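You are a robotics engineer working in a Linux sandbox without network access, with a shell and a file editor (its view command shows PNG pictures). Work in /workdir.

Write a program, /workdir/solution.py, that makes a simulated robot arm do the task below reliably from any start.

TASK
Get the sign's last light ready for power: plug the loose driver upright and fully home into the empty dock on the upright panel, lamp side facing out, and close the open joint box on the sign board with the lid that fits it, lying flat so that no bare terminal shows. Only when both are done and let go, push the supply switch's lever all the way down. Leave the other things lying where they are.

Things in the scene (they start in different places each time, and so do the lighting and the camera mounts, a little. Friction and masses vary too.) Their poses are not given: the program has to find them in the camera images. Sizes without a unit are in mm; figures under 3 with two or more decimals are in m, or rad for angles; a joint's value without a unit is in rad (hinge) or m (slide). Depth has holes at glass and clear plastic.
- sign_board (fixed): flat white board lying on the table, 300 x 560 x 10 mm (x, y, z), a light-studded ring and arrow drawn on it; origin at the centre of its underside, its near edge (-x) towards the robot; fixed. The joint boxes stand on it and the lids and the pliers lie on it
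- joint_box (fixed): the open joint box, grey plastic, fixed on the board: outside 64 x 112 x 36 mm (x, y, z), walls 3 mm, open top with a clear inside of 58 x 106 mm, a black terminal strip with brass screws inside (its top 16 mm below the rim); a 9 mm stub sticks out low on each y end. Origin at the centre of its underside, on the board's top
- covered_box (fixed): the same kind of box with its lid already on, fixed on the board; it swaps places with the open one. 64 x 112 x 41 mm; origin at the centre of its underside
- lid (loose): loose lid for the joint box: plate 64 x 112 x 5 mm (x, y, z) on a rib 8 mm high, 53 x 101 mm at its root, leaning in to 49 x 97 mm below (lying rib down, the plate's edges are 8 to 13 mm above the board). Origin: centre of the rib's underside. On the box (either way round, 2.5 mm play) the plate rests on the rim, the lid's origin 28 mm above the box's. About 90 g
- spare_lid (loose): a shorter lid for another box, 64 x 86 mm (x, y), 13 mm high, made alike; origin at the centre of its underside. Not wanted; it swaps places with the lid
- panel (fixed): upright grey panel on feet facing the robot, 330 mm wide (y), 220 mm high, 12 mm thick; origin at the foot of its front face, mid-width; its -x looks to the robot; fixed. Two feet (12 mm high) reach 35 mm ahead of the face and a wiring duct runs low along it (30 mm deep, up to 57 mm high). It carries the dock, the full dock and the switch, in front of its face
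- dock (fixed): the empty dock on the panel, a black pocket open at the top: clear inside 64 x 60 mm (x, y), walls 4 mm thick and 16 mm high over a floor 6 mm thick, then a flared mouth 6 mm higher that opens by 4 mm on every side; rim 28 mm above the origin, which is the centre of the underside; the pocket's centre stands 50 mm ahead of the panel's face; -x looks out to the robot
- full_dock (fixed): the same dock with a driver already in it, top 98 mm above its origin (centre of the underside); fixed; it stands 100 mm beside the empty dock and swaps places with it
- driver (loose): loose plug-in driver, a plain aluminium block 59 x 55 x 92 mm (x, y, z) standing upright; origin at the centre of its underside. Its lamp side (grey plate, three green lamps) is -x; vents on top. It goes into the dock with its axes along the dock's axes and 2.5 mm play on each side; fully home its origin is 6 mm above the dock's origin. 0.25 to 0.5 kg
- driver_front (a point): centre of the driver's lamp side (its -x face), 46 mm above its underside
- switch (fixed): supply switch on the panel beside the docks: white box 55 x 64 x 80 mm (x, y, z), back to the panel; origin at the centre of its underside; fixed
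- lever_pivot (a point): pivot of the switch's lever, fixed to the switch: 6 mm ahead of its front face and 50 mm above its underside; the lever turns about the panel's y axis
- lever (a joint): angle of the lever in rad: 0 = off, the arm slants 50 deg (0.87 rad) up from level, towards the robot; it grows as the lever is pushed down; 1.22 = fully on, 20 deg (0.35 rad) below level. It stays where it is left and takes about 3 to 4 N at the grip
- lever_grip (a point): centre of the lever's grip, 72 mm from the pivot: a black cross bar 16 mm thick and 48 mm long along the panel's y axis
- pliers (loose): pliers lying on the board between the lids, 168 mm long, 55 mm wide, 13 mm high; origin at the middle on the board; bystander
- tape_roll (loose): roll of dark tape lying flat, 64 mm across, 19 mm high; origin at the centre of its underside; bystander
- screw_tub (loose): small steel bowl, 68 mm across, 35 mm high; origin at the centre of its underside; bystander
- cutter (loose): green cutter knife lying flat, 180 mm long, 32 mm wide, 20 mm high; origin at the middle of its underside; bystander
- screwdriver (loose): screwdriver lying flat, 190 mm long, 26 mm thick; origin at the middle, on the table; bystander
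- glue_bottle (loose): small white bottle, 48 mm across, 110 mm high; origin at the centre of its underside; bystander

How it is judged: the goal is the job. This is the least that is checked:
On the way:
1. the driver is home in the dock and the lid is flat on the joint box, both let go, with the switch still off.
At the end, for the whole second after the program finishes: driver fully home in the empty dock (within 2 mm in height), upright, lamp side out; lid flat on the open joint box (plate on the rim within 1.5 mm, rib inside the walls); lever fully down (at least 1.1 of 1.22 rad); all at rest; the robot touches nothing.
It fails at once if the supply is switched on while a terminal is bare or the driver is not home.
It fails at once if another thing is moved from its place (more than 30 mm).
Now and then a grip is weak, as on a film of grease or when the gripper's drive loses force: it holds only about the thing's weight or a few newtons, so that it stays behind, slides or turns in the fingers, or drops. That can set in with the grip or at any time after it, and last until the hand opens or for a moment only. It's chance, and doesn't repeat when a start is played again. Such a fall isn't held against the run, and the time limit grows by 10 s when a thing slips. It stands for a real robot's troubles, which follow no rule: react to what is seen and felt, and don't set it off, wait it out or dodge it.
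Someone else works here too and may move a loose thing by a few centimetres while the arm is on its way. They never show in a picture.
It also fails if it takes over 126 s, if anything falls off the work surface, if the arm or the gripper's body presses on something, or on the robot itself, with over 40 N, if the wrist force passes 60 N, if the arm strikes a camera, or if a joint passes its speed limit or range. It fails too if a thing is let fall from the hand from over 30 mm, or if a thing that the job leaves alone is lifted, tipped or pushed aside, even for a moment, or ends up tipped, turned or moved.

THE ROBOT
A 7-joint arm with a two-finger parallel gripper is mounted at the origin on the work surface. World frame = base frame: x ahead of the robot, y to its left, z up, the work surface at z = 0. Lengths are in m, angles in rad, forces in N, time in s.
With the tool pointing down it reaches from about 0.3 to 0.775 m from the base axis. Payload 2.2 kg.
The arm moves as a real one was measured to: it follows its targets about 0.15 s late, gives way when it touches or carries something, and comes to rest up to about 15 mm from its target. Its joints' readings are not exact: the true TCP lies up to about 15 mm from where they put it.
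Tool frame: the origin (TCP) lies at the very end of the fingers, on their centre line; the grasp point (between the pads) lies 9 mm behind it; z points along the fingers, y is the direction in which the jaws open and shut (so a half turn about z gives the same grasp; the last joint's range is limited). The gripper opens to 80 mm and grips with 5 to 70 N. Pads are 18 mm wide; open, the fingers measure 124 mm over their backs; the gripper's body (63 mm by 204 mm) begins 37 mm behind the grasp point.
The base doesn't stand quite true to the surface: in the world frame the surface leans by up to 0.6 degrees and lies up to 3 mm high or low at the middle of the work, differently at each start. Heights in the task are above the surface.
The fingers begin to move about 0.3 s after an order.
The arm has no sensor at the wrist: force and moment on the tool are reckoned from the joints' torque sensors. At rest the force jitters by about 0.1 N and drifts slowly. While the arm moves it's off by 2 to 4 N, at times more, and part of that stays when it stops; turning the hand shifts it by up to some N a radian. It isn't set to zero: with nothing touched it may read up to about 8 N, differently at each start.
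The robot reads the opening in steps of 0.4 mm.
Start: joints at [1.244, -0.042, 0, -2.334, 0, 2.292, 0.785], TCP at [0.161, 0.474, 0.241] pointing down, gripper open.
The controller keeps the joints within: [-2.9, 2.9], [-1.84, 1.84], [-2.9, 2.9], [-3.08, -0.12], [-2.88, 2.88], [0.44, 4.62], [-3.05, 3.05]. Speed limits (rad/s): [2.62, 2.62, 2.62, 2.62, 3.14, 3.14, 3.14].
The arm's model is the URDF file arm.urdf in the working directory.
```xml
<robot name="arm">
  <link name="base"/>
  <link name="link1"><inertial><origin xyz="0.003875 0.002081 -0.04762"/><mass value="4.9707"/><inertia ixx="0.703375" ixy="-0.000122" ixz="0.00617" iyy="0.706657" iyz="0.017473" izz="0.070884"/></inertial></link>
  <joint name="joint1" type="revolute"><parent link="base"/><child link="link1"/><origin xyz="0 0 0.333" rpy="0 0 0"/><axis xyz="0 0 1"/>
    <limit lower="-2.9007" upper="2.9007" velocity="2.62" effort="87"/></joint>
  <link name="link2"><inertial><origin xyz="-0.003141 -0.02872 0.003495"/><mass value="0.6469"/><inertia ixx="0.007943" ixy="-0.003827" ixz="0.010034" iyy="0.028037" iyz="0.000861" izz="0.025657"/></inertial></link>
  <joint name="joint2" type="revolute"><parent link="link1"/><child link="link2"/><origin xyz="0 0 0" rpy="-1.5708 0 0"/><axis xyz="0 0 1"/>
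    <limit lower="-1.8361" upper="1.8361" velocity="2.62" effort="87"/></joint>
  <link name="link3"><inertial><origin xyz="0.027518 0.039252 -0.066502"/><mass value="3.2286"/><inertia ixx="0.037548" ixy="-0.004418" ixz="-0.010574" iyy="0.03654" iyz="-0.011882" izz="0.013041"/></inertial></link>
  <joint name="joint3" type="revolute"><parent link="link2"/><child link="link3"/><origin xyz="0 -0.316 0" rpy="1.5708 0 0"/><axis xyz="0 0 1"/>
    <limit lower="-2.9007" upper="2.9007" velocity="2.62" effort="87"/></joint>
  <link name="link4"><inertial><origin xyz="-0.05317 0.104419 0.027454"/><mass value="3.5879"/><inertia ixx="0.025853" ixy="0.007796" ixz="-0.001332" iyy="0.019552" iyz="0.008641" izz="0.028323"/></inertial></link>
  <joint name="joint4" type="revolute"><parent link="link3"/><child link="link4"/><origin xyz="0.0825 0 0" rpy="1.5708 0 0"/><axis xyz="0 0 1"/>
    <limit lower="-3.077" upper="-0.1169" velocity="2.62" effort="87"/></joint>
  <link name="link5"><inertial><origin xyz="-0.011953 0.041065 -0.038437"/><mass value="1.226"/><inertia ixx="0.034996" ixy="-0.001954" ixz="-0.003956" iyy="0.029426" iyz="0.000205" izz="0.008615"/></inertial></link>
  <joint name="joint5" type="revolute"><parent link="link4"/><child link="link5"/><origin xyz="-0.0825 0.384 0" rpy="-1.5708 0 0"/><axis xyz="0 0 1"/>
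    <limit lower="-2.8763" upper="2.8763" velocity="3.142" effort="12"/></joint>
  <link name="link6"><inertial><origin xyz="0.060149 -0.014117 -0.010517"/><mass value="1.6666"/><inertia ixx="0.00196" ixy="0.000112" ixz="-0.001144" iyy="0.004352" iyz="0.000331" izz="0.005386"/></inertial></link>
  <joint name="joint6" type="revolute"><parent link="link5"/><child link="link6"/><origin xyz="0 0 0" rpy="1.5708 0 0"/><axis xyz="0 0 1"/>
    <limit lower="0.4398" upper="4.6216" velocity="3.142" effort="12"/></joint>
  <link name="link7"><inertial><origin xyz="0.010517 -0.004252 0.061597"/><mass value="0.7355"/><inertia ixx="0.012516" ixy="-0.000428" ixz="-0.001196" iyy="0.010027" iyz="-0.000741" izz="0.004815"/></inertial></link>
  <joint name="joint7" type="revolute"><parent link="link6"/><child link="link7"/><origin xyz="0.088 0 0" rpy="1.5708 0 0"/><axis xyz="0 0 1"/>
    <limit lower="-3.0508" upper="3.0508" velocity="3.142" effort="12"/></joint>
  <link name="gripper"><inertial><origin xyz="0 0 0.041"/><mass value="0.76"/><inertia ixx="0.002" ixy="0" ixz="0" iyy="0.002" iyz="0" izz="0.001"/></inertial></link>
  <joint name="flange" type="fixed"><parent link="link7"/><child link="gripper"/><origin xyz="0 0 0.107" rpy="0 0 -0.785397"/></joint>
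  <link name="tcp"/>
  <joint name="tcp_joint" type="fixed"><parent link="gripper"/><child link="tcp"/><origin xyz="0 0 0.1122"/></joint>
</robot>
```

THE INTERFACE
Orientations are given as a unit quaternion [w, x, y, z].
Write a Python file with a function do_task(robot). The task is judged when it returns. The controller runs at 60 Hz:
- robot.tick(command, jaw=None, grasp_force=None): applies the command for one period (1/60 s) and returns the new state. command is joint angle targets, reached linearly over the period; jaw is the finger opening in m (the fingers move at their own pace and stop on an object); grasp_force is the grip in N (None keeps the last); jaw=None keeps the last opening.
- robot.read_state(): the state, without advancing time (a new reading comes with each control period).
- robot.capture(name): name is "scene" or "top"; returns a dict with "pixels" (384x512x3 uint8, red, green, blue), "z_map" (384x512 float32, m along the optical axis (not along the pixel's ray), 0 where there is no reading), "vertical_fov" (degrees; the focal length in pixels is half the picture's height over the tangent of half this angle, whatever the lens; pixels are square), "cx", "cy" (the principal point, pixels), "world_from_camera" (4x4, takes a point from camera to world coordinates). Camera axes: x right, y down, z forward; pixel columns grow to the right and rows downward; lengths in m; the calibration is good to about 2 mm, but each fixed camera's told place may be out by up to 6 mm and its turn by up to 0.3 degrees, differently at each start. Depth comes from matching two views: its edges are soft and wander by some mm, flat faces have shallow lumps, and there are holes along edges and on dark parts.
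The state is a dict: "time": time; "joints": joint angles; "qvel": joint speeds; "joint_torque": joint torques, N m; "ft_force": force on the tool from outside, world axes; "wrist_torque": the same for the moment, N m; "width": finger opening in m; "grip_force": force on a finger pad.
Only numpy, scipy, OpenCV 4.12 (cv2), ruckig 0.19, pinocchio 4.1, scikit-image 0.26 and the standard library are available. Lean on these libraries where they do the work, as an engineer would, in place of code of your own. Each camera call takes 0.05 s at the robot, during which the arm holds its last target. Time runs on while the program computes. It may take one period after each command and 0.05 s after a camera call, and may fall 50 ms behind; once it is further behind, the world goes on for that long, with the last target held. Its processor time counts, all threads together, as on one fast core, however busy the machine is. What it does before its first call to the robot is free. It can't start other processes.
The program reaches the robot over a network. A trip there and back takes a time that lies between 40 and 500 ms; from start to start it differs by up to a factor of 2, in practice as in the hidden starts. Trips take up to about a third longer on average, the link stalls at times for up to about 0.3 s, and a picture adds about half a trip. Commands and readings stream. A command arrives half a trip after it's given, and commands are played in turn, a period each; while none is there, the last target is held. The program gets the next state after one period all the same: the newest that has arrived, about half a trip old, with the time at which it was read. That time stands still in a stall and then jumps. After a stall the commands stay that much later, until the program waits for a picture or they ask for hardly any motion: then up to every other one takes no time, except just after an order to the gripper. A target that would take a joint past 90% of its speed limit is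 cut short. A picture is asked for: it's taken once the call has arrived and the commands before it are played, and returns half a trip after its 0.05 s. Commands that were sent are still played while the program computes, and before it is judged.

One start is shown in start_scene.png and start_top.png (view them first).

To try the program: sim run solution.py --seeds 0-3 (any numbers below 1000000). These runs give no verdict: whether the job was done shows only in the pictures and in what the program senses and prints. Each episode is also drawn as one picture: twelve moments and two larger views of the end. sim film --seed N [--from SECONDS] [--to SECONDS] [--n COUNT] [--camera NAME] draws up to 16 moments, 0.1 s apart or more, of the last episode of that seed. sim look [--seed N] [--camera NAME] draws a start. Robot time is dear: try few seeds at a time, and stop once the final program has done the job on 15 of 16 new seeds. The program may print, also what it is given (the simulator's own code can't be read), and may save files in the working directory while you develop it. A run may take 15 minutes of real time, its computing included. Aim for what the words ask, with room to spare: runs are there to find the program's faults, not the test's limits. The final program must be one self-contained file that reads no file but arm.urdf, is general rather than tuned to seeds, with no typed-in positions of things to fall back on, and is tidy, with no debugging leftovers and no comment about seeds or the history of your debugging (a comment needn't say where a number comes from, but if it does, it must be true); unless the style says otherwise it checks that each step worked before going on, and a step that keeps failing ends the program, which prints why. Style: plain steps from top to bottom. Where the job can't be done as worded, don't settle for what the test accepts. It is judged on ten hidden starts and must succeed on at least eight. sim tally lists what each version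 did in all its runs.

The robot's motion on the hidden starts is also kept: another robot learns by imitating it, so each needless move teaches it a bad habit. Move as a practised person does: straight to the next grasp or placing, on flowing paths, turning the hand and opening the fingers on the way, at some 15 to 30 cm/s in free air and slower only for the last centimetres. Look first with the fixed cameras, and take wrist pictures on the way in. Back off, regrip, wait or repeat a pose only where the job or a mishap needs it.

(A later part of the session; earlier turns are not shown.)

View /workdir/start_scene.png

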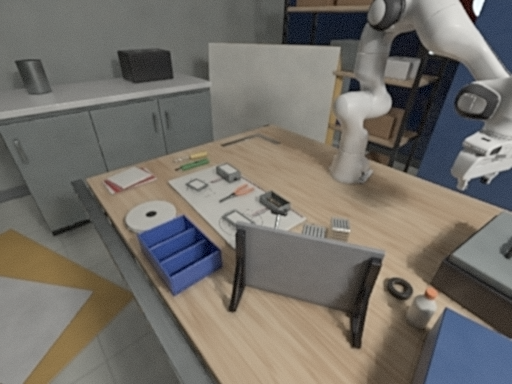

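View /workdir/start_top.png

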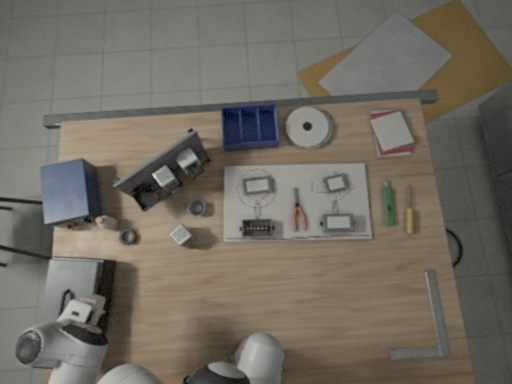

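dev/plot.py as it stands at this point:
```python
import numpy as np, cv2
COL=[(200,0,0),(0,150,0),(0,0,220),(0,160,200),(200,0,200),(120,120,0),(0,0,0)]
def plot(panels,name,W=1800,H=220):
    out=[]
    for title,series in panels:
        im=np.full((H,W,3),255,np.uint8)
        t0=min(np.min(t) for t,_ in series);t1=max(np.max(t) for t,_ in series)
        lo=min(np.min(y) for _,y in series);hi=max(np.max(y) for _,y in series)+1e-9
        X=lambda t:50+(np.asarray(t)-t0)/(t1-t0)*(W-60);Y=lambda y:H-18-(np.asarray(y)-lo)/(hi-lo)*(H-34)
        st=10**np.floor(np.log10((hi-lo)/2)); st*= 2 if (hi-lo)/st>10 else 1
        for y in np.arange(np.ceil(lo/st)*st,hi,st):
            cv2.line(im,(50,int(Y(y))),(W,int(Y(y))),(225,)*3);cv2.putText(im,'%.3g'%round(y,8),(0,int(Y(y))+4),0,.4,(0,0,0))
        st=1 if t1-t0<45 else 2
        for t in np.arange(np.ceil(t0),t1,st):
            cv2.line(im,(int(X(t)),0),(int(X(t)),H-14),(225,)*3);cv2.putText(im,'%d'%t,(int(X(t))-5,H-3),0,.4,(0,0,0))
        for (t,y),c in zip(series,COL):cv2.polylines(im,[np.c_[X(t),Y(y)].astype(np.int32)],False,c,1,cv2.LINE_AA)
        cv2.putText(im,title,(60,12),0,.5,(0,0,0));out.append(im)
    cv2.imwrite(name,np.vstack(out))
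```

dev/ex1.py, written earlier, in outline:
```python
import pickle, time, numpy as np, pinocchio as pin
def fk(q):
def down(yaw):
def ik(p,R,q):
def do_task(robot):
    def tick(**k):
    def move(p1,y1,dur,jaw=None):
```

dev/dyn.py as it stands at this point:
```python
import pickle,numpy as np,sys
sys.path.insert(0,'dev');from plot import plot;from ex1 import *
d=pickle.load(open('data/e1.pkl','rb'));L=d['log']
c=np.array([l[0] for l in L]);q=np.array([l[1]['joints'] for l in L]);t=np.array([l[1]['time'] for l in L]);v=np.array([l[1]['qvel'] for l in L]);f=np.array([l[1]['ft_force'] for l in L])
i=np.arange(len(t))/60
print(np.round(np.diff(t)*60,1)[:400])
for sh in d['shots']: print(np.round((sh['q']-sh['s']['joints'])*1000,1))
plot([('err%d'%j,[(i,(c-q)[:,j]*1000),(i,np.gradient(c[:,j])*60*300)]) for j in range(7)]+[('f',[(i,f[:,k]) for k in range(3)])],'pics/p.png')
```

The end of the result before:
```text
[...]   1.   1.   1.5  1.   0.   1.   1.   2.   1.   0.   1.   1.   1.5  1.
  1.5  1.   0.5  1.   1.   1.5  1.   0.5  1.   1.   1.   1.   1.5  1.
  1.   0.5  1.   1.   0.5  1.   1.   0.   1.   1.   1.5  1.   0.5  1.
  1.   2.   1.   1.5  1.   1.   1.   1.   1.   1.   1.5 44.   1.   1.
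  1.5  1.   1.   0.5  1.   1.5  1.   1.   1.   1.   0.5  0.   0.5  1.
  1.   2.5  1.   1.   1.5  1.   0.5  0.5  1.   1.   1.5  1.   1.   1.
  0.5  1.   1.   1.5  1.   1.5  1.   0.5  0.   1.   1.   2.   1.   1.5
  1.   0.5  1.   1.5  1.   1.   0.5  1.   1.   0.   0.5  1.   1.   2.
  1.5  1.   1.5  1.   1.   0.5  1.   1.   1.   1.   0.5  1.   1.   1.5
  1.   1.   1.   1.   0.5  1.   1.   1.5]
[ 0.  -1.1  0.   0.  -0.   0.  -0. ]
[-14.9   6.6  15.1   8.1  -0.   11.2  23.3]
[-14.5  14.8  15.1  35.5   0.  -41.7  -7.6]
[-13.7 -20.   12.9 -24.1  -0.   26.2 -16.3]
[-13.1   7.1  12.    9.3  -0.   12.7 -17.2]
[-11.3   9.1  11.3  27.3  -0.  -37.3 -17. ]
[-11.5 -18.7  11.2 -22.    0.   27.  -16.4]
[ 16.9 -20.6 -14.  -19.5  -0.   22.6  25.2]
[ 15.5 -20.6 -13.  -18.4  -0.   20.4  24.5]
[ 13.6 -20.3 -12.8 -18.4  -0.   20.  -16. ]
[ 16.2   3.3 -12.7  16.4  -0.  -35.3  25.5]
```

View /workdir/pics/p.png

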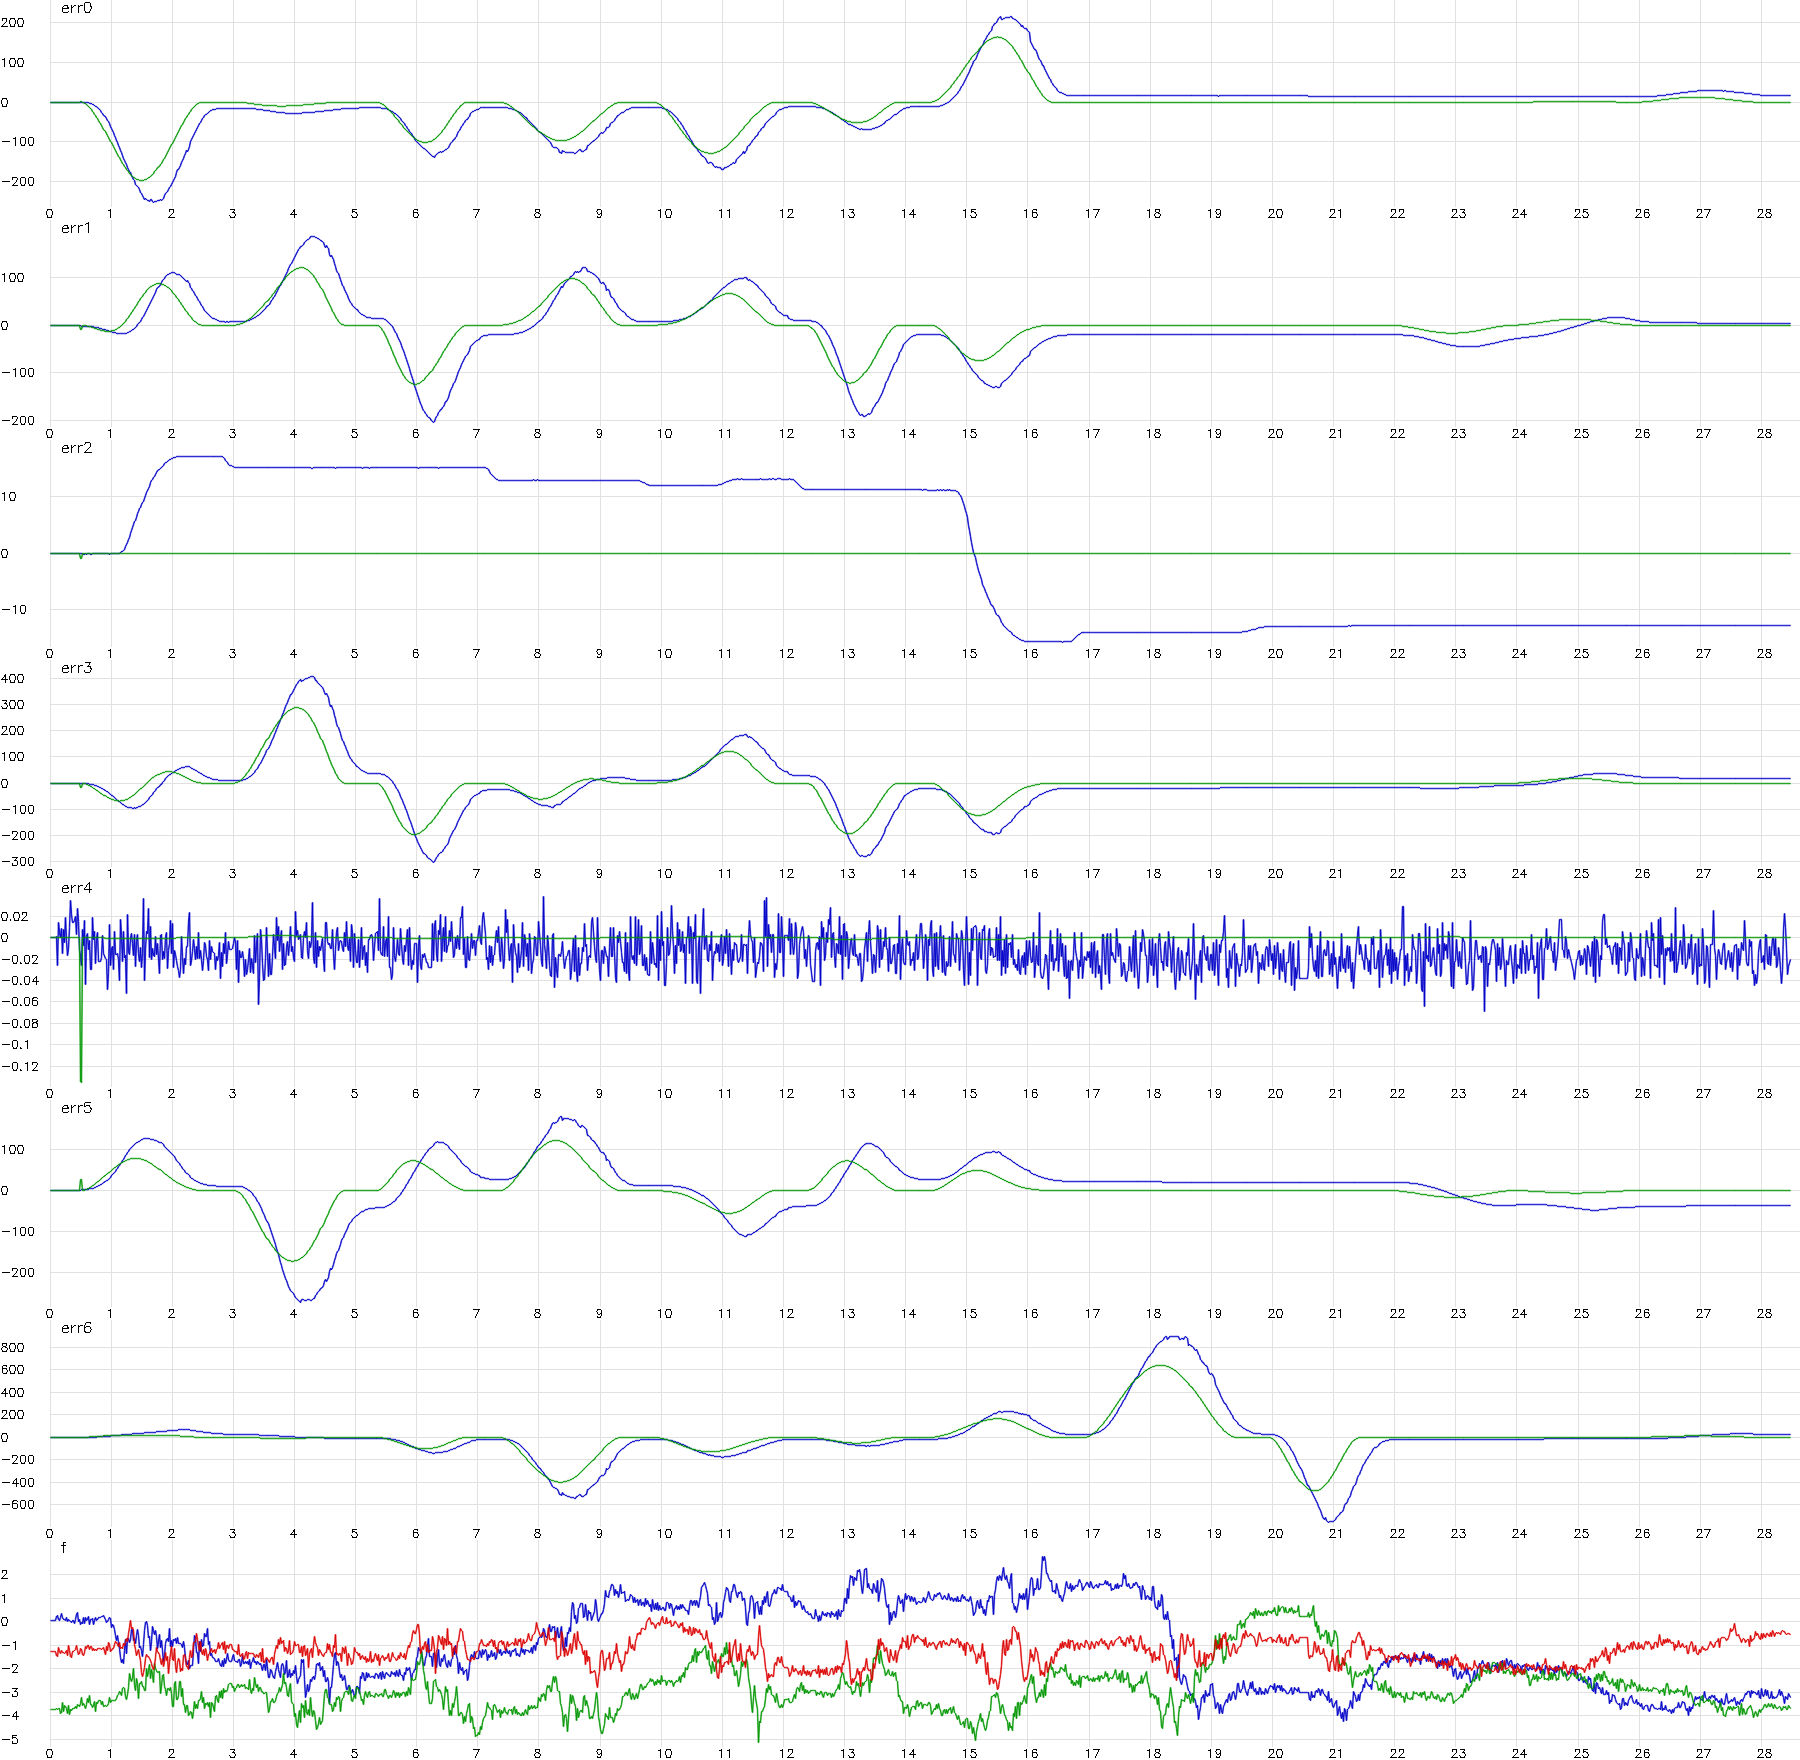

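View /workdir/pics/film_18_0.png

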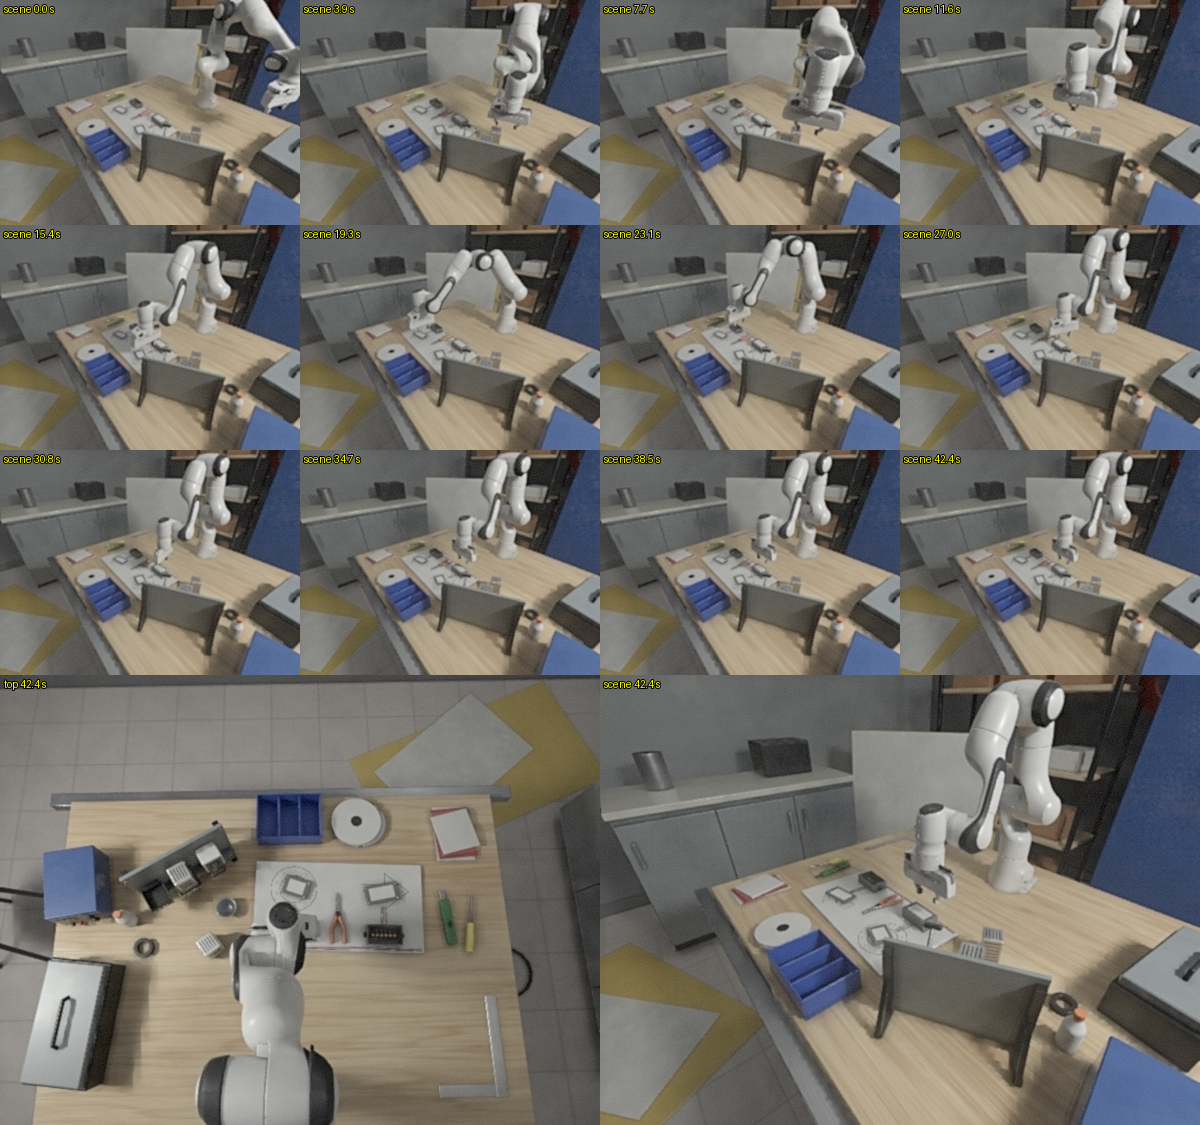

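```bash
cd /workdir; cat > dev/dyn2.py <<'E'
import pickle,numpy as np,sys
sys.path.insert(0,'dev');from plot import plot;from ex1 import *
from scipy.optimize import least_squares
from scipy.signal import savgol_filter as sg
segs=[]
for e in (0,1):
  d=pickle.load(open(f'data/e{e}.pkl','rb'));L=d['log'];b=[s['i'] for s in d['shots']]
  for a0,a1 in zip(b[:-1],b[1:]):
    S=L[a0:a1-1];c=np.array([l[0] for l in S]);q=np.array([l[1]['joints'] for l in S]);t=np.array([l[1]['time'] for l in S])
    tc=np.arange(len(S))/60+np.median(t-np.arange(len(S))/60)
    tu,iu=np.unique(t,return_index=True);tt=np.arange(tu[0],tu[-1],1/60)
    qq=np.array([np.interp(tt,tu,q[iu,j]) for j in range(7)]).T
    v=sg(qq,9,3,deriv=1,delta=1/60,axis=0);a=sg(qq,15,3,deriv=2,delta=1/60,axis=0)
    J=np.array([pin.computeFrameJacobian(M,D,x,F,pin.LOCAL_WORLD_ALIGNED).copy() for x in qq])
    Ma=np.array([pin.rnea(M,D,x,y,z).copy()-pin.rnea(M,D,x,0*y,0*z).copy() for x,y,z in zip(qq,v,a)])
    segs.append((tc,c,tt,qq,v,a,J,Ma))
def res(x,full=False):
    Kq=np.array([40,30,50,25,35,25,10.])*np.r_[1,x[0:6]];Dq=x[6:13];Kx=np.repeat(x[13:15],3);Dx=np.repeat(x[15:17],3);fr=x[17:24];off=x[24];ms=x[25];out=[];O=[]
    for k,(tc,c,tt,q,v,a,J,Ma) in enumerate(segs):
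        cc=np.array([np.interp(tt-x[26+k],tc,c[:,j]) for j in range(7)]).T;e=cc-q
        J=J.copy();z=np.array([fkz[k]]) [0]
        J[:,:3]+=np.cross(J[:,3:].transpose(0,2,1),(-off*z)[:,None,:]).transpose(0,2,1)
        w=Kx*np.einsum('nij,nj->ni',J,e)-Dx*np.einsum('nij,nj->ni',J,v)
        tau=Kq*e-Dq*v+np.einsum('nij,ni->nj',J,w)-ms*Ma
        m=abs(v)>.015
        out.append(((tau-fr*np.sign(v))*m).ravel());O.append((tau,v))
    return O if full else np.r_[np.concatenate(out),(x[:6]-1)*5]
fkz=[np.array([fk(x).rotation[:,2] for x in s[3]]) for s in segs]
x0=np.r_[np.ones(6),4,6,5,5,3,2,1,400,15,37,2,np.ones(7)*.5,.11,1,np.ones(len(segs))*.25]
r=least_squares(res,x0,loss='soft_l1',f_scale=.05,x_scale=np.abs(x0))
np.set_printoptions(precision=3,suppress=True);x=r.x
print('Kq',x[:6],'Dq',x[6:13],'Kx',x[13:15],'Dx',x[15:17],'fr',x[17:24],'off',x[24],'ms',x[25],x[26:],np.median(abs(r.fun[r.fun!=0])))
O=res(x,True)[10:];tau=np.vstack([o[0] for o in O]);v=np.vstack([o[1] for o in O]);i=np.arange(len(v))/60
plot([('tau%d'%j,[(i,tau[:,j].clip(-2.5,2.5)),(i,v[:,j].clip(-1,1))]) for j in range(7)],'pics/p.png')
E
python dev/dyn2.py
```

View /workdir/pics/p.png

```text
Kq [ 0.004  0.013  0.002  1.     0.003 -0.006] Dq [ 1.097  0.     0.02   0.012  3.001  0.003 -0.008] Kx [-0.82   0.095] Dx [-0.094  0.014] fr [ 0.5    0.003 -0.015 -0.003  0.5    0.004  0.001] off 0.36897806756774837 ms 0.019077896866029197 [0.504 0.618 0.49  0.491 0.5   0.454 0.501 0.521 0.522 0.552 0.346 0.469
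 0.334 0.336 0.333 0.313 0.35  0.242 0.317 0.411] 0.002920272953142851
```

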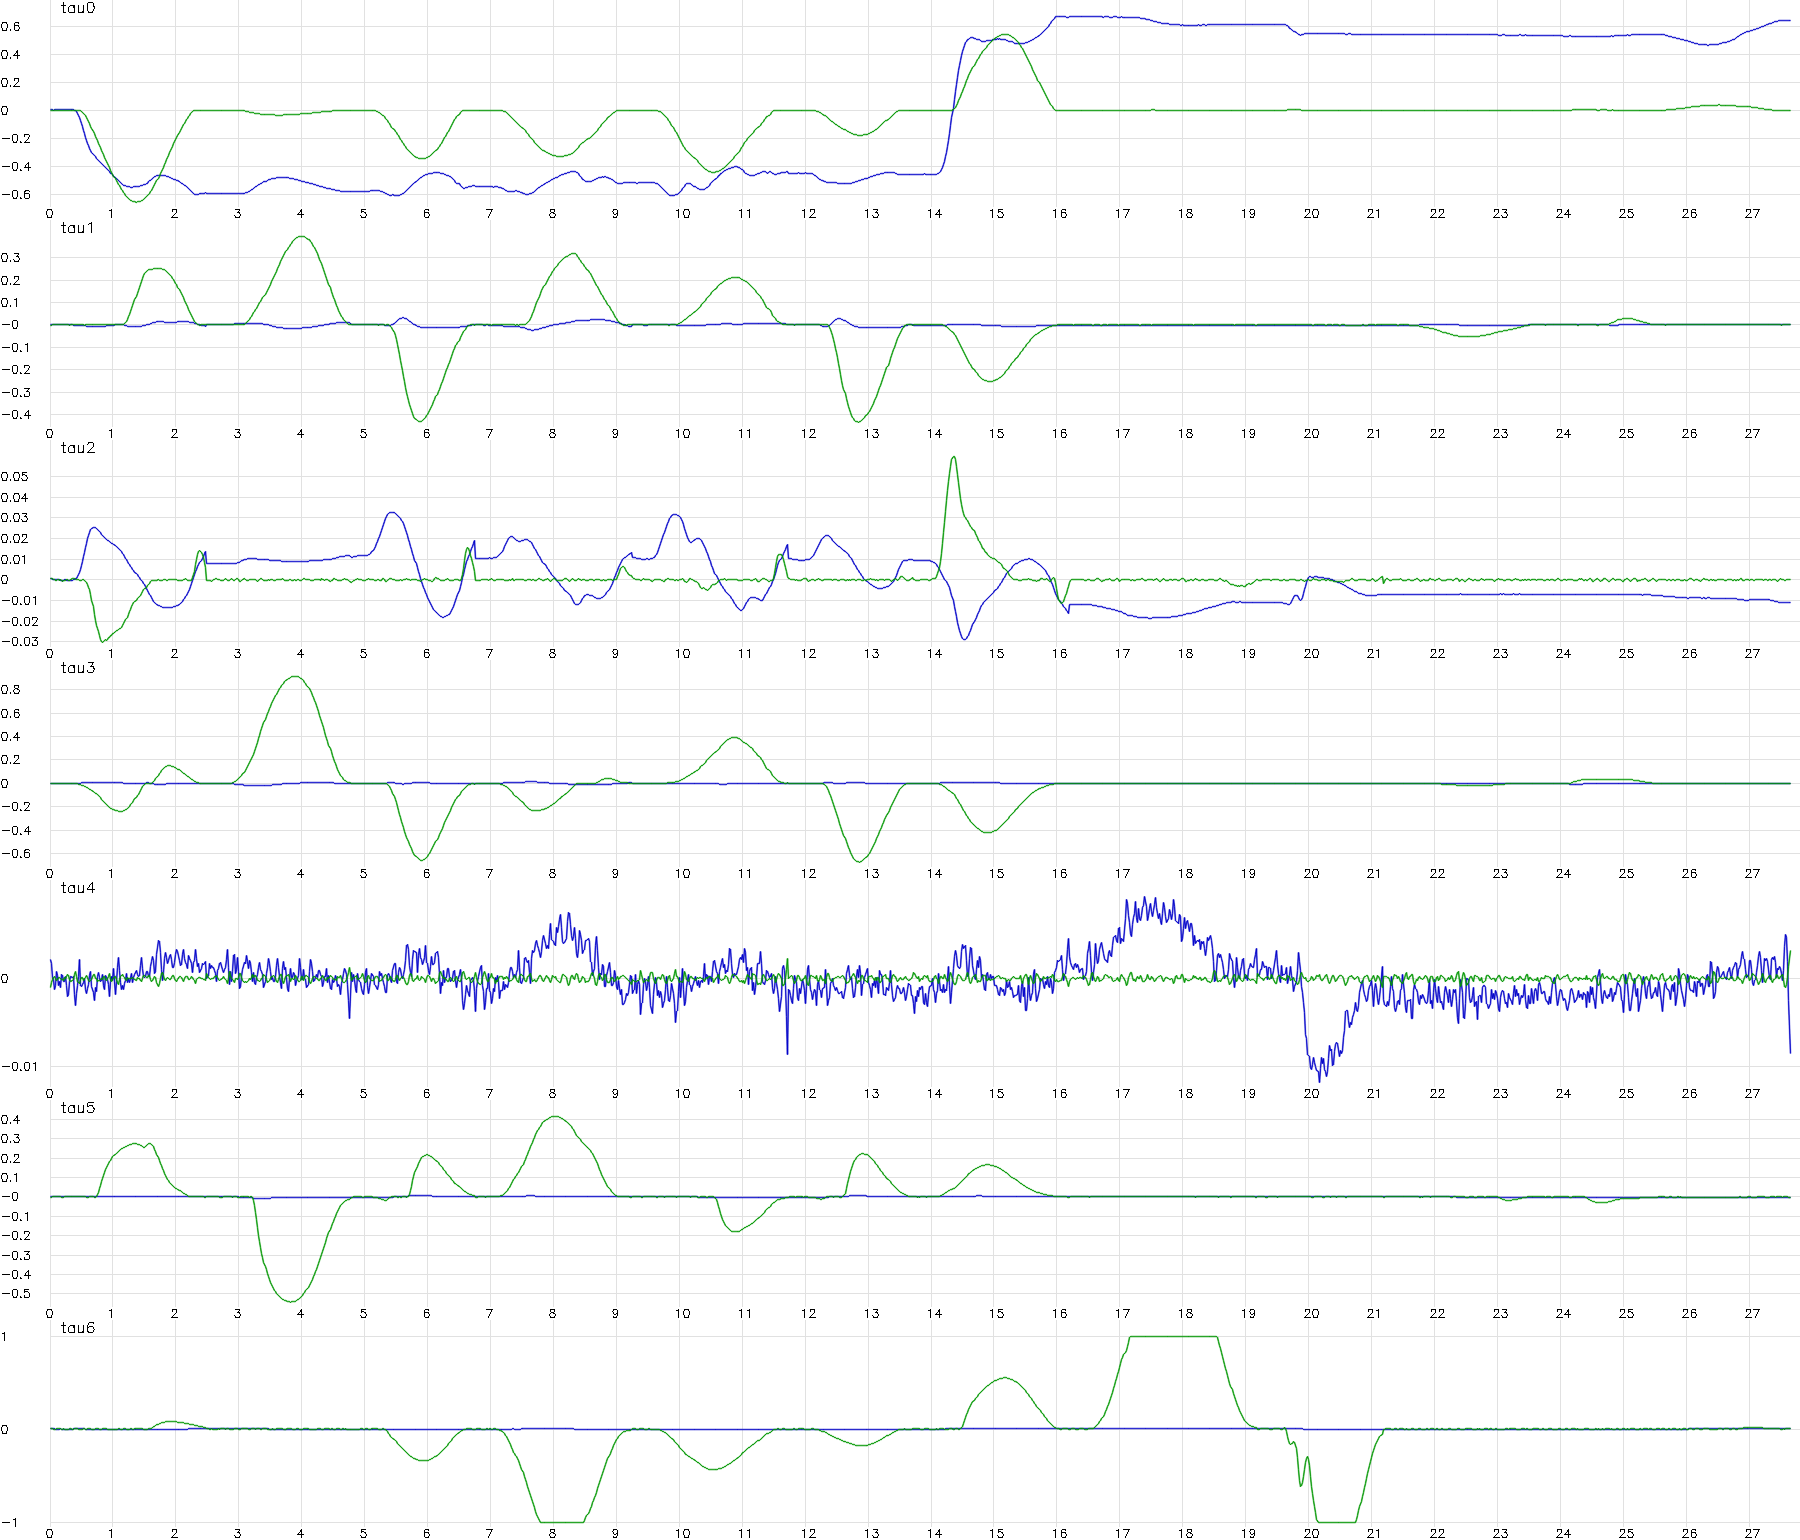

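```bash
cd /workdir; sed -i 's/(x\[:6\]-1)\*5\]/(x[:6]-1)*500,(x[25]-1)*0]/' dev/dyn2.py; python dev/dyn2.py
```

View /workdir/pics/p.png

```text
Kq [1. 1. 1. 1. 1. 1.] Dq [3.225 2.433 8.849 3.395 2.997 2.415 0.894] Kx [-72.056  -3.521] Dx [-7.246 -0.329] fr [ 0.494  0.294 -0.379  0.299  0.5    0.497  0.059] off 0.33563220145558353 ms 0.0005431216420325622 [0.464 0.475 0.509 0.47  0.489 0.472 0.475 0.656 0.622 0.615 0.306 0.32
 0.354 0.314 0.319 0.331 0.325 0.343 0.429 0.473] 0.07463968345101246
```

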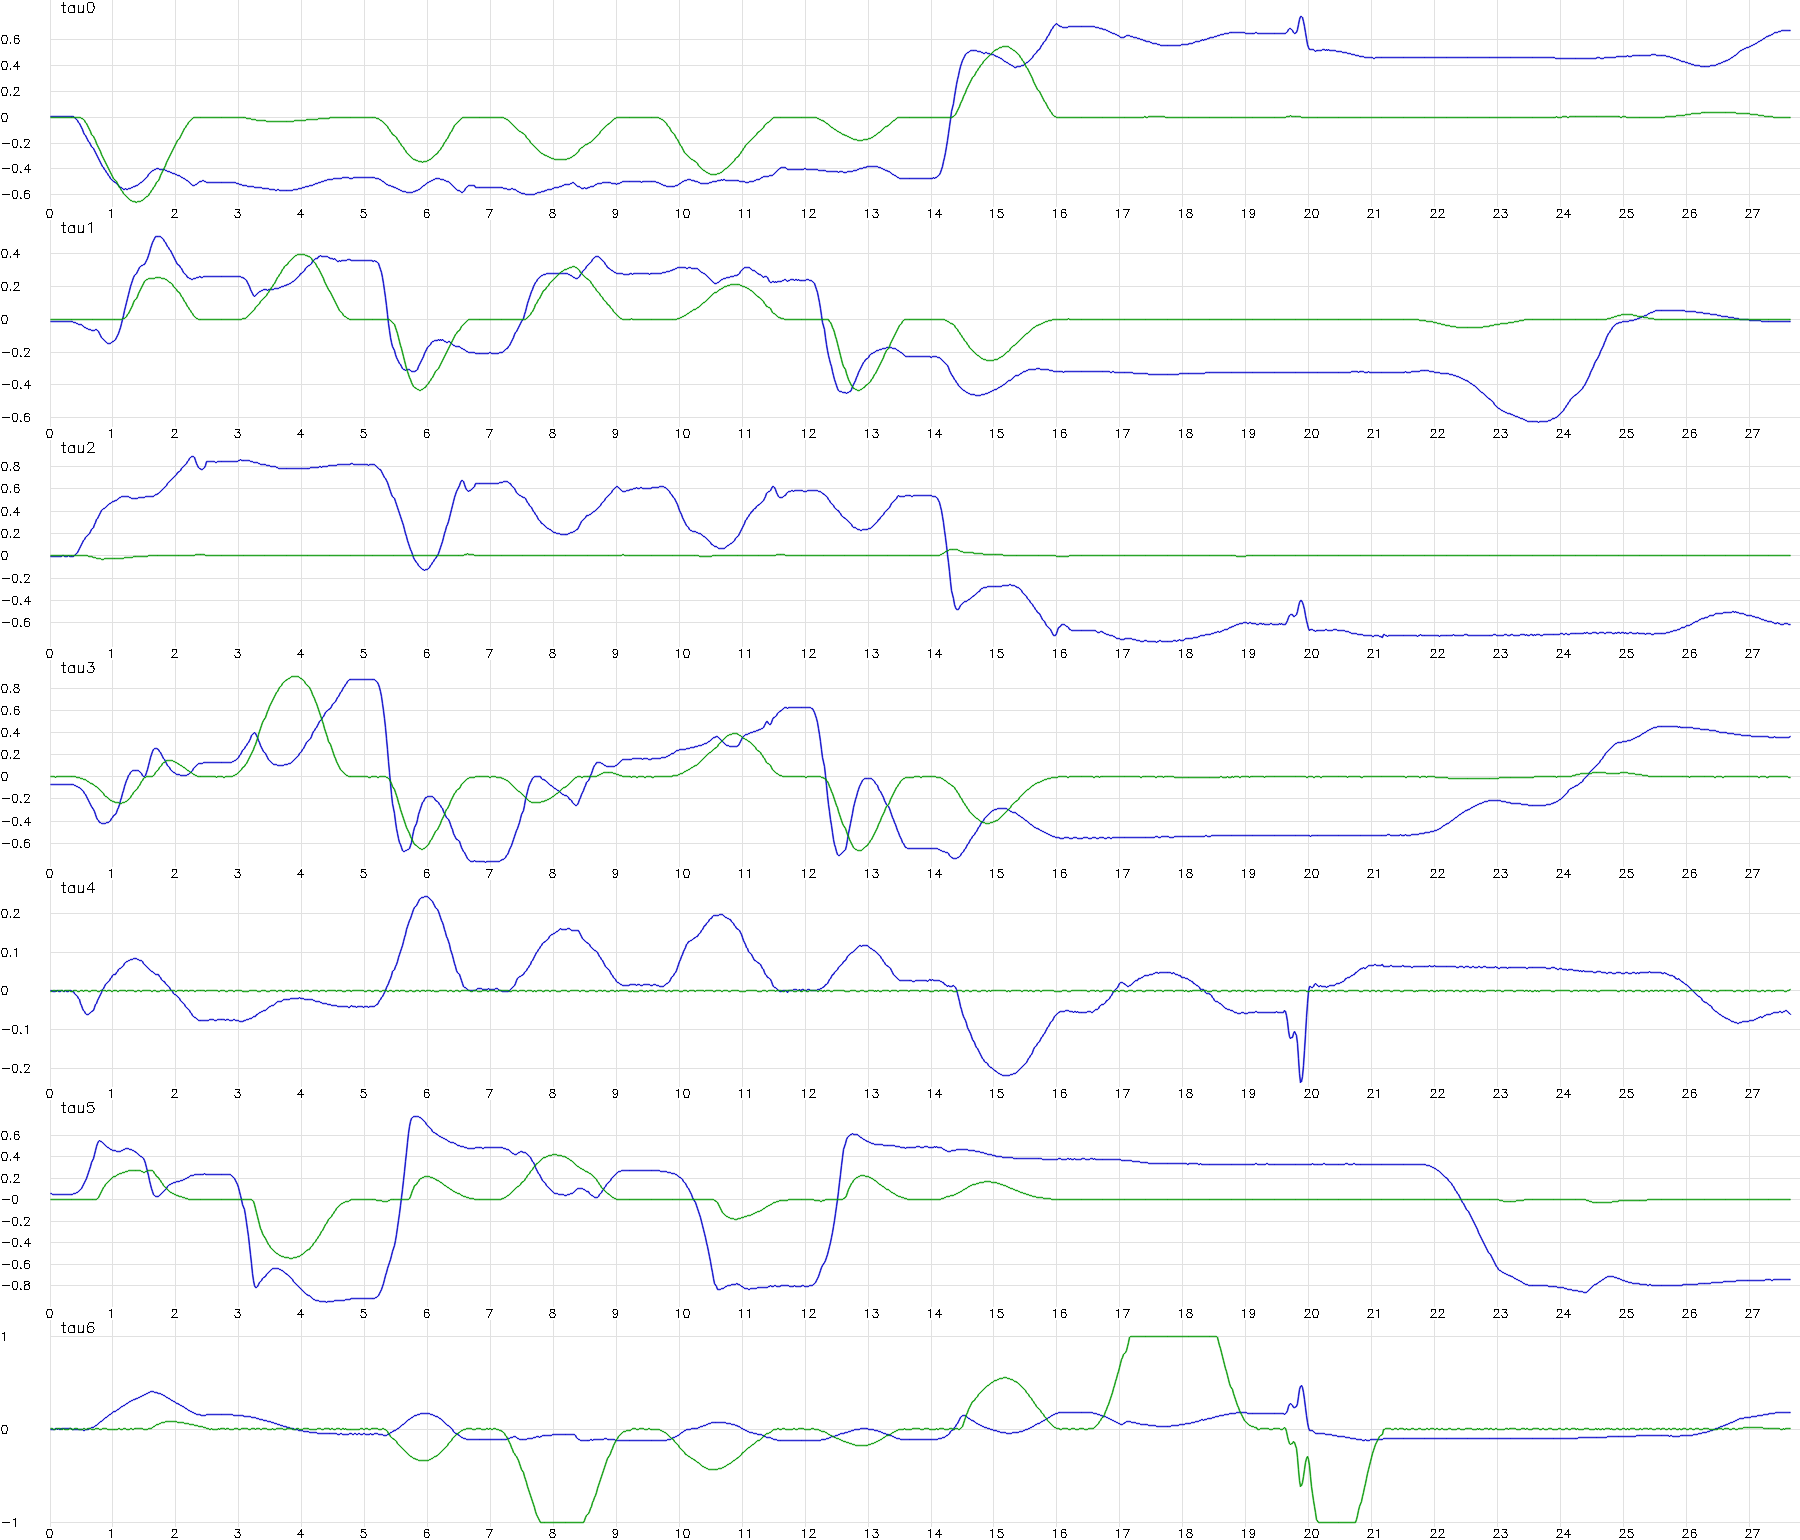

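```bash
cd /workdir; cat > dev/dyn3.py <<'E'
import pickle,numpy as np,sys
sys.path.insert(0,'dev');from plot import plot;from ex1 import *
from scipy.optimize import least_squares
np.set_printoptions(precision=3,suppress=True,linewidth=150)
d=pickle.load(open(f'data/e1.pkl','rb'));L=d['log'];q=np.array([l[1]['joints'] for l in L])
R=[]
for sh in d['shots'][1:]:
    i=sh['i']-1;sg=np.zeros(7)
    for j in range(7):
        k=i
        while k>i-70 and abs(q[k,j]-q[i,j])<3e-4:k-=1
        if k>i-70: sg[j]=np.sign(q[i,j]-q[k,j])
    R.append((q[i],sh['q']-q[i],sg))
def tau(x):
    out=[]
    for q,e,sg in R:
        J=pin.computeFrameJacobian(M,D,q,F,pin.LOCAL_WORLD_ALIGNED).copy();z=fk(q).rotation[:,2]
        J[:3]+=np.cross(J[3:].T,-x[2]*z).T
        out.append(np.array([40,30,50,25,35,25,10.])*e+J.T@(np.repeat(x[:2],3)*(J@e)))
    return np.array(out)
S=np.array([r[2] for r in R]);print(S)
def res(x): return ((tau(x)-x[3:10]*S-x[10:17])*abs(S)).ravel()
for x0 in ([750,15,.11],[400,15,.11]): print(tau(x0))
r=least_squares(res,np.r_[750,15,.11,np.ones(7),np.zeros(7)],loss='soft_l1',f_scale=.03);print(r.x);print(tau(r.x))
E
python dev/dyn3.py
```

```text
[[-1.  1.  1.  1.  0.  1.  1.]
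 [-1.  1.  0.  1.  0. -1.  0.]
 [-1. -1.  1. -1.  0.  1. -1.]
 [-1.  1.  1.  1.  0.  1. -1.]
 [-1.  1.  1.  1.  0. -1. -1.]
 [-1. -1.  0. -1.  0.  1. -1.]
 [ 1. -1. -1. -1.  0.  1.  1.]
 [ 0.  0. -1. -1.  0.  0.  1.]
 [ 0. -1.  0.  0.  0.  1. -1.]
 [ 1.  0.  0.  0.  0. -1.  1.]]
[[-0.86  -0.486  0.496  1.679  0.303  0.828  0.581]
 [-1.062 -0.527  0.395  1.956  0.003 -0.934 -0.171]
 [-0.674 -2.517  0.533  0.078 -0.114  0.868 -0.392]
 [-0.536 -0.579  0.593  1.701 -0.138  0.886 -0.396]
 [-0.477 -0.655  0.567  1.912 -0.105 -0.789 -0.388]
 [-0.245 -2.533  0.774  0.093 -0.159  1.066 -0.393]
 [ 0.669 -2.267 -0.696 -0.033  0.261  0.974  0.584]
 [ 0.565 -2.311 -0.692  0.071  0.262  0.928  0.572]
 [ 0.843 -2.217 -0.341 -0.018 -0.254  0.885 -0.415]
 [ 0.793 -0.056 -0.48   1.118  0.254 -0.946  0.585]]
[[-0.898 -0.256  0.458  1.079  0.304  0.661  0.581]
 [-0.794  0.074  0.626  1.309  0.026 -1.133 -0.171]
 [-0.51  -1.777  0.694 -0.085 -0.101  0.924 -0.392]
 [-0.425 -0.313  0.706  1.12  -0.142  0.725 -0.396]
 [-0.363 -0.088  0.676  1.204 -0.104 -0.99  -0.388]
 [-0.238 -1.779  0.784 -0.041 -0.159  1.049 -0.393]
 [ 0.517 -1.664 -0.854 -0.079  0.274  0.948  0.584]
 [ 0.437 -1.679 -0.825 -0.02   0.273  0.89   0.572]
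 [ 0.822 -1.619 -0.364 -0.072 -0.252  0.857 -0.415]
 [ 0.572  0.171 -0.707  0.633  0.272 -1.072  0.585]]
[ 301.209    1.236    0.011    0.65     0.52     0.614    0.631 3195.669    0.758    0.229    0.12    -0.699    0.007    0.479  172.793   -0.1
    0.044]
[[-0.559 -0.195  0.793  1.029  0.031  0.63   0.262]
 [-0.66  -0.095  0.685  1.32  -0.014 -0.936 -0.084]
 [-0.62  -1.178  0.574 -0.327 -0.027  0.651 -0.182]
 [-0.503 -0.259  0.616  1.085 -0.013  0.685 -0.191]
 [-0.393 -0.162  0.623  1.132 -0.006 -0.779 -0.188]
 [-0.375 -1.298  0.646 -0.158 -0.009  0.766 -0.183]
 [ 0.745 -1.229 -0.624 -0.143  0.023  0.664  0.279]
 [ 0.67  -1.251 -0.59  -0.092  0.023  0.618  0.272]
 [ 0.553 -1.203 -0.629 -0.139 -0.022  0.59  -0.181]
 [ 0.795 -0.004 -0.482  0.537  0.025 -0.858  0.283]]
```

```bash
cd /workdir; cat > dev/dyn4.py <<'E'
import pickle,numpy as np,sys
sys.path.insert(0,'dev');from plot import plot;from ex1 import *
np.set_printoptions(precision=3,suppress=True,linewidth=150)
segs=[];N=260;dt=1/120
for e in (0,1):
  d=pickle.load(open(f'data/e{e}.pkl','rb'));L=d['log'];b=[s['i'] for s in d['shots']]
  for k,(a0,a1) in enumerate(zip(b[:-1],b[1:])):
    if k in(7,8): continue
    S=L[a0:a1];c=np.array([l[0] for l in S]);q=np.array([l[1]['joints'] for l in S]);t=np.array([l[1]['time'] for l in S])
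    t0=np.median(t-np.arange(len(S))/60);tc=np.arange(len(S))/60;tu,iu=np.unique(t-t0,return_index=True)
    tt=np.arange(840)*dt
    qq=np.array([np.interp(tt,tu,q[iu,j]) for j in range(7)]).T
    w=(tt<tu[-2])|(tt>tu[-1]+.3)
    J=np.array([pin.computeFrameJacobian(M,D,x,F,pin.LOCAL_WORLD_ALIGNED).copy() for x in qq]);z=np.array([fk(x).rotation[:,2] for x in qq])
    Mm=np.array([pin.crba(M,D,x).copy() for x in qq]);Mm=np.triu(Mm)+np.triu(Mm,1).transpose(0,2,1)
    w&=tt<tu[-1]+.5
    segs.append((tc,c,qq,w,J,np.cross(J[:,3:].transpose(0,2,1),-z[:,None]).transpose(0,2,1),Mm,L[a0-1][0]))
ns=len(segs);Q,W,J0,J1,MM=[np.array([s[i] for s in segs]) for i in (2,3,4,5,6)]
def sim(X):
    P=len(X);Kq=np.array([40,30,50,25,35,25,10.]);Dq=X[:,None,0:7];Kx=np.repeat(X[:,7:9],3,1)[:,None];Dx=np.repeat(X[:,9:11],3,1)[:,None]
    fp=X[:,None,11:18];fn=X[:,None,18:25];off=X[:,25];arm=X[:,26]
    C=np.array([[[np.interp(tt-x[27+k],s[0],s[1][:,j],left=s[7][j]) for j in range(7)] for k,s in enumerate(segs)] for x in X])
    q=np.tile(Q[:,0],(P,1,1));v=0*q;f=0*q;out=[];I=np.eye(7)
    for i in range(len(tt)):
        J=np.tile(J0[:,i],(P,1,1,1));J[:,:,:3]+=off[:,None,None,None]*J1[:,i];JT=J.swapaxes(2,3)
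        K=JT@(Kx[...,None]*J)+I*Kq;Dm=JT@(Dx[...,None]*J)+I*Dq[...,None];Mi=MM[:,i]+I*arm[:,None,None,None]
        A=Mi/dt+Dm;b=(Mi@v[...,None]/dt+K@(C[...,i]-q)[...,None])[...,0]
        v=v.copy()
        for it in range(10):
            for j in range(7):
                r=b[...,j]-(A[...,j,:]*v).sum(-1)+A[...,j,j]*v[...,j]
                v[...,j]=(r-np.clip(r,-fn[...,j],fp[...,j]))/A[...,j,j]
        q=q+v*dt;out.append(q)
    return (np.stack(out,2)-Q)*W[...,None]
x=np.r_[4,6,5,5,3,2,1,500,15,37,2, .7,.1,.6,1.3,.6,.8,.58, .6,1.9,.7,.05,.6,1,.39,.11,.1,np.ones(8)*.45,np.ones(8)*.28]
sc=np.r_[np.ones(7),100,3,10,.5,np.ones(14)*.2,.03,.05,np.ones(ns)*.02];x0=x.copy()
for it in range(12):
    X=np.vstack([x,x+np.diag(sc)[:27]*.03,x+np.r_[np.zeros(27),sc[27:]]*.03]);R=sim(X)[:,:,::4]
    r=R[0].ravel();G=(R[1:]-R[0])/.03
    Jm=[g.ravel() for g in G[:27]]+[(G[27]*(np.arange(ns)==k)[:,None,None]).ravel() for k in range(ns)];Jm=np.array(Jm).T
    w=1/(1+(r/.001)**2)**.75;H=Jm.T@(w[:,None]*Jm);x=x-sc*np.linalg.solve(H+np.diag(np.diag(H))*1e-4+1e-5*np.eye(len(x)),Jm.T@(w*r));x[26]=max(x[26],0)
    print(it,np.abs(r[r!=0]).mean()*1000)
print('Dq',x[:7],'Kx',x[7:9],'Dx',x[9:11],'\nfp',x[11:18],'\nfn',x[18:25],x[25:27],x[27:])
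R=sim(x[None])[0];R=np.vstack([r[w] for r,w in zip(R,W)]);i=np.arange(len(R))*dt
plot([('e%d'%j,[(i,R[:,j].clip(-.02,.02)*1000)]) for j in range(7)],'pics/p.png')
E
time python dev/dyn4.py
```

```text
0 2.1751322160995743
1 0.7668142073427483
2 0.628678065100661
3 0.5970631744797866
4 0.5891645851932173
5 0.5850506121356803
6 0.5860842616552623
7 0.5838030564595984
8 0.5852157936042349
9 0.5839400845722827
10 0.5865202431425783
11 0.5839571607240565
Dq [5.156 6.667 4.425 5.724 3.    1.927 0.978] Kx [667.214   9.764] Dx [38.301  1.559] 
fp [ 0.81  -0.076  0.596  1.462  0.6    0.842  0.468] 
fn [0.86  2.097 0.708 0.102 0.6   0.868 0.319] [0.097 0.03 ] [0.459 0.441 0.455 0.451 0.458 0.433 0.454 0.439 0.301 0.293 0.294 0.294 0.292 0.291 0.304 0.287]

real	0m34.078s
user	0m34.762s
sys	0m3.962s
```

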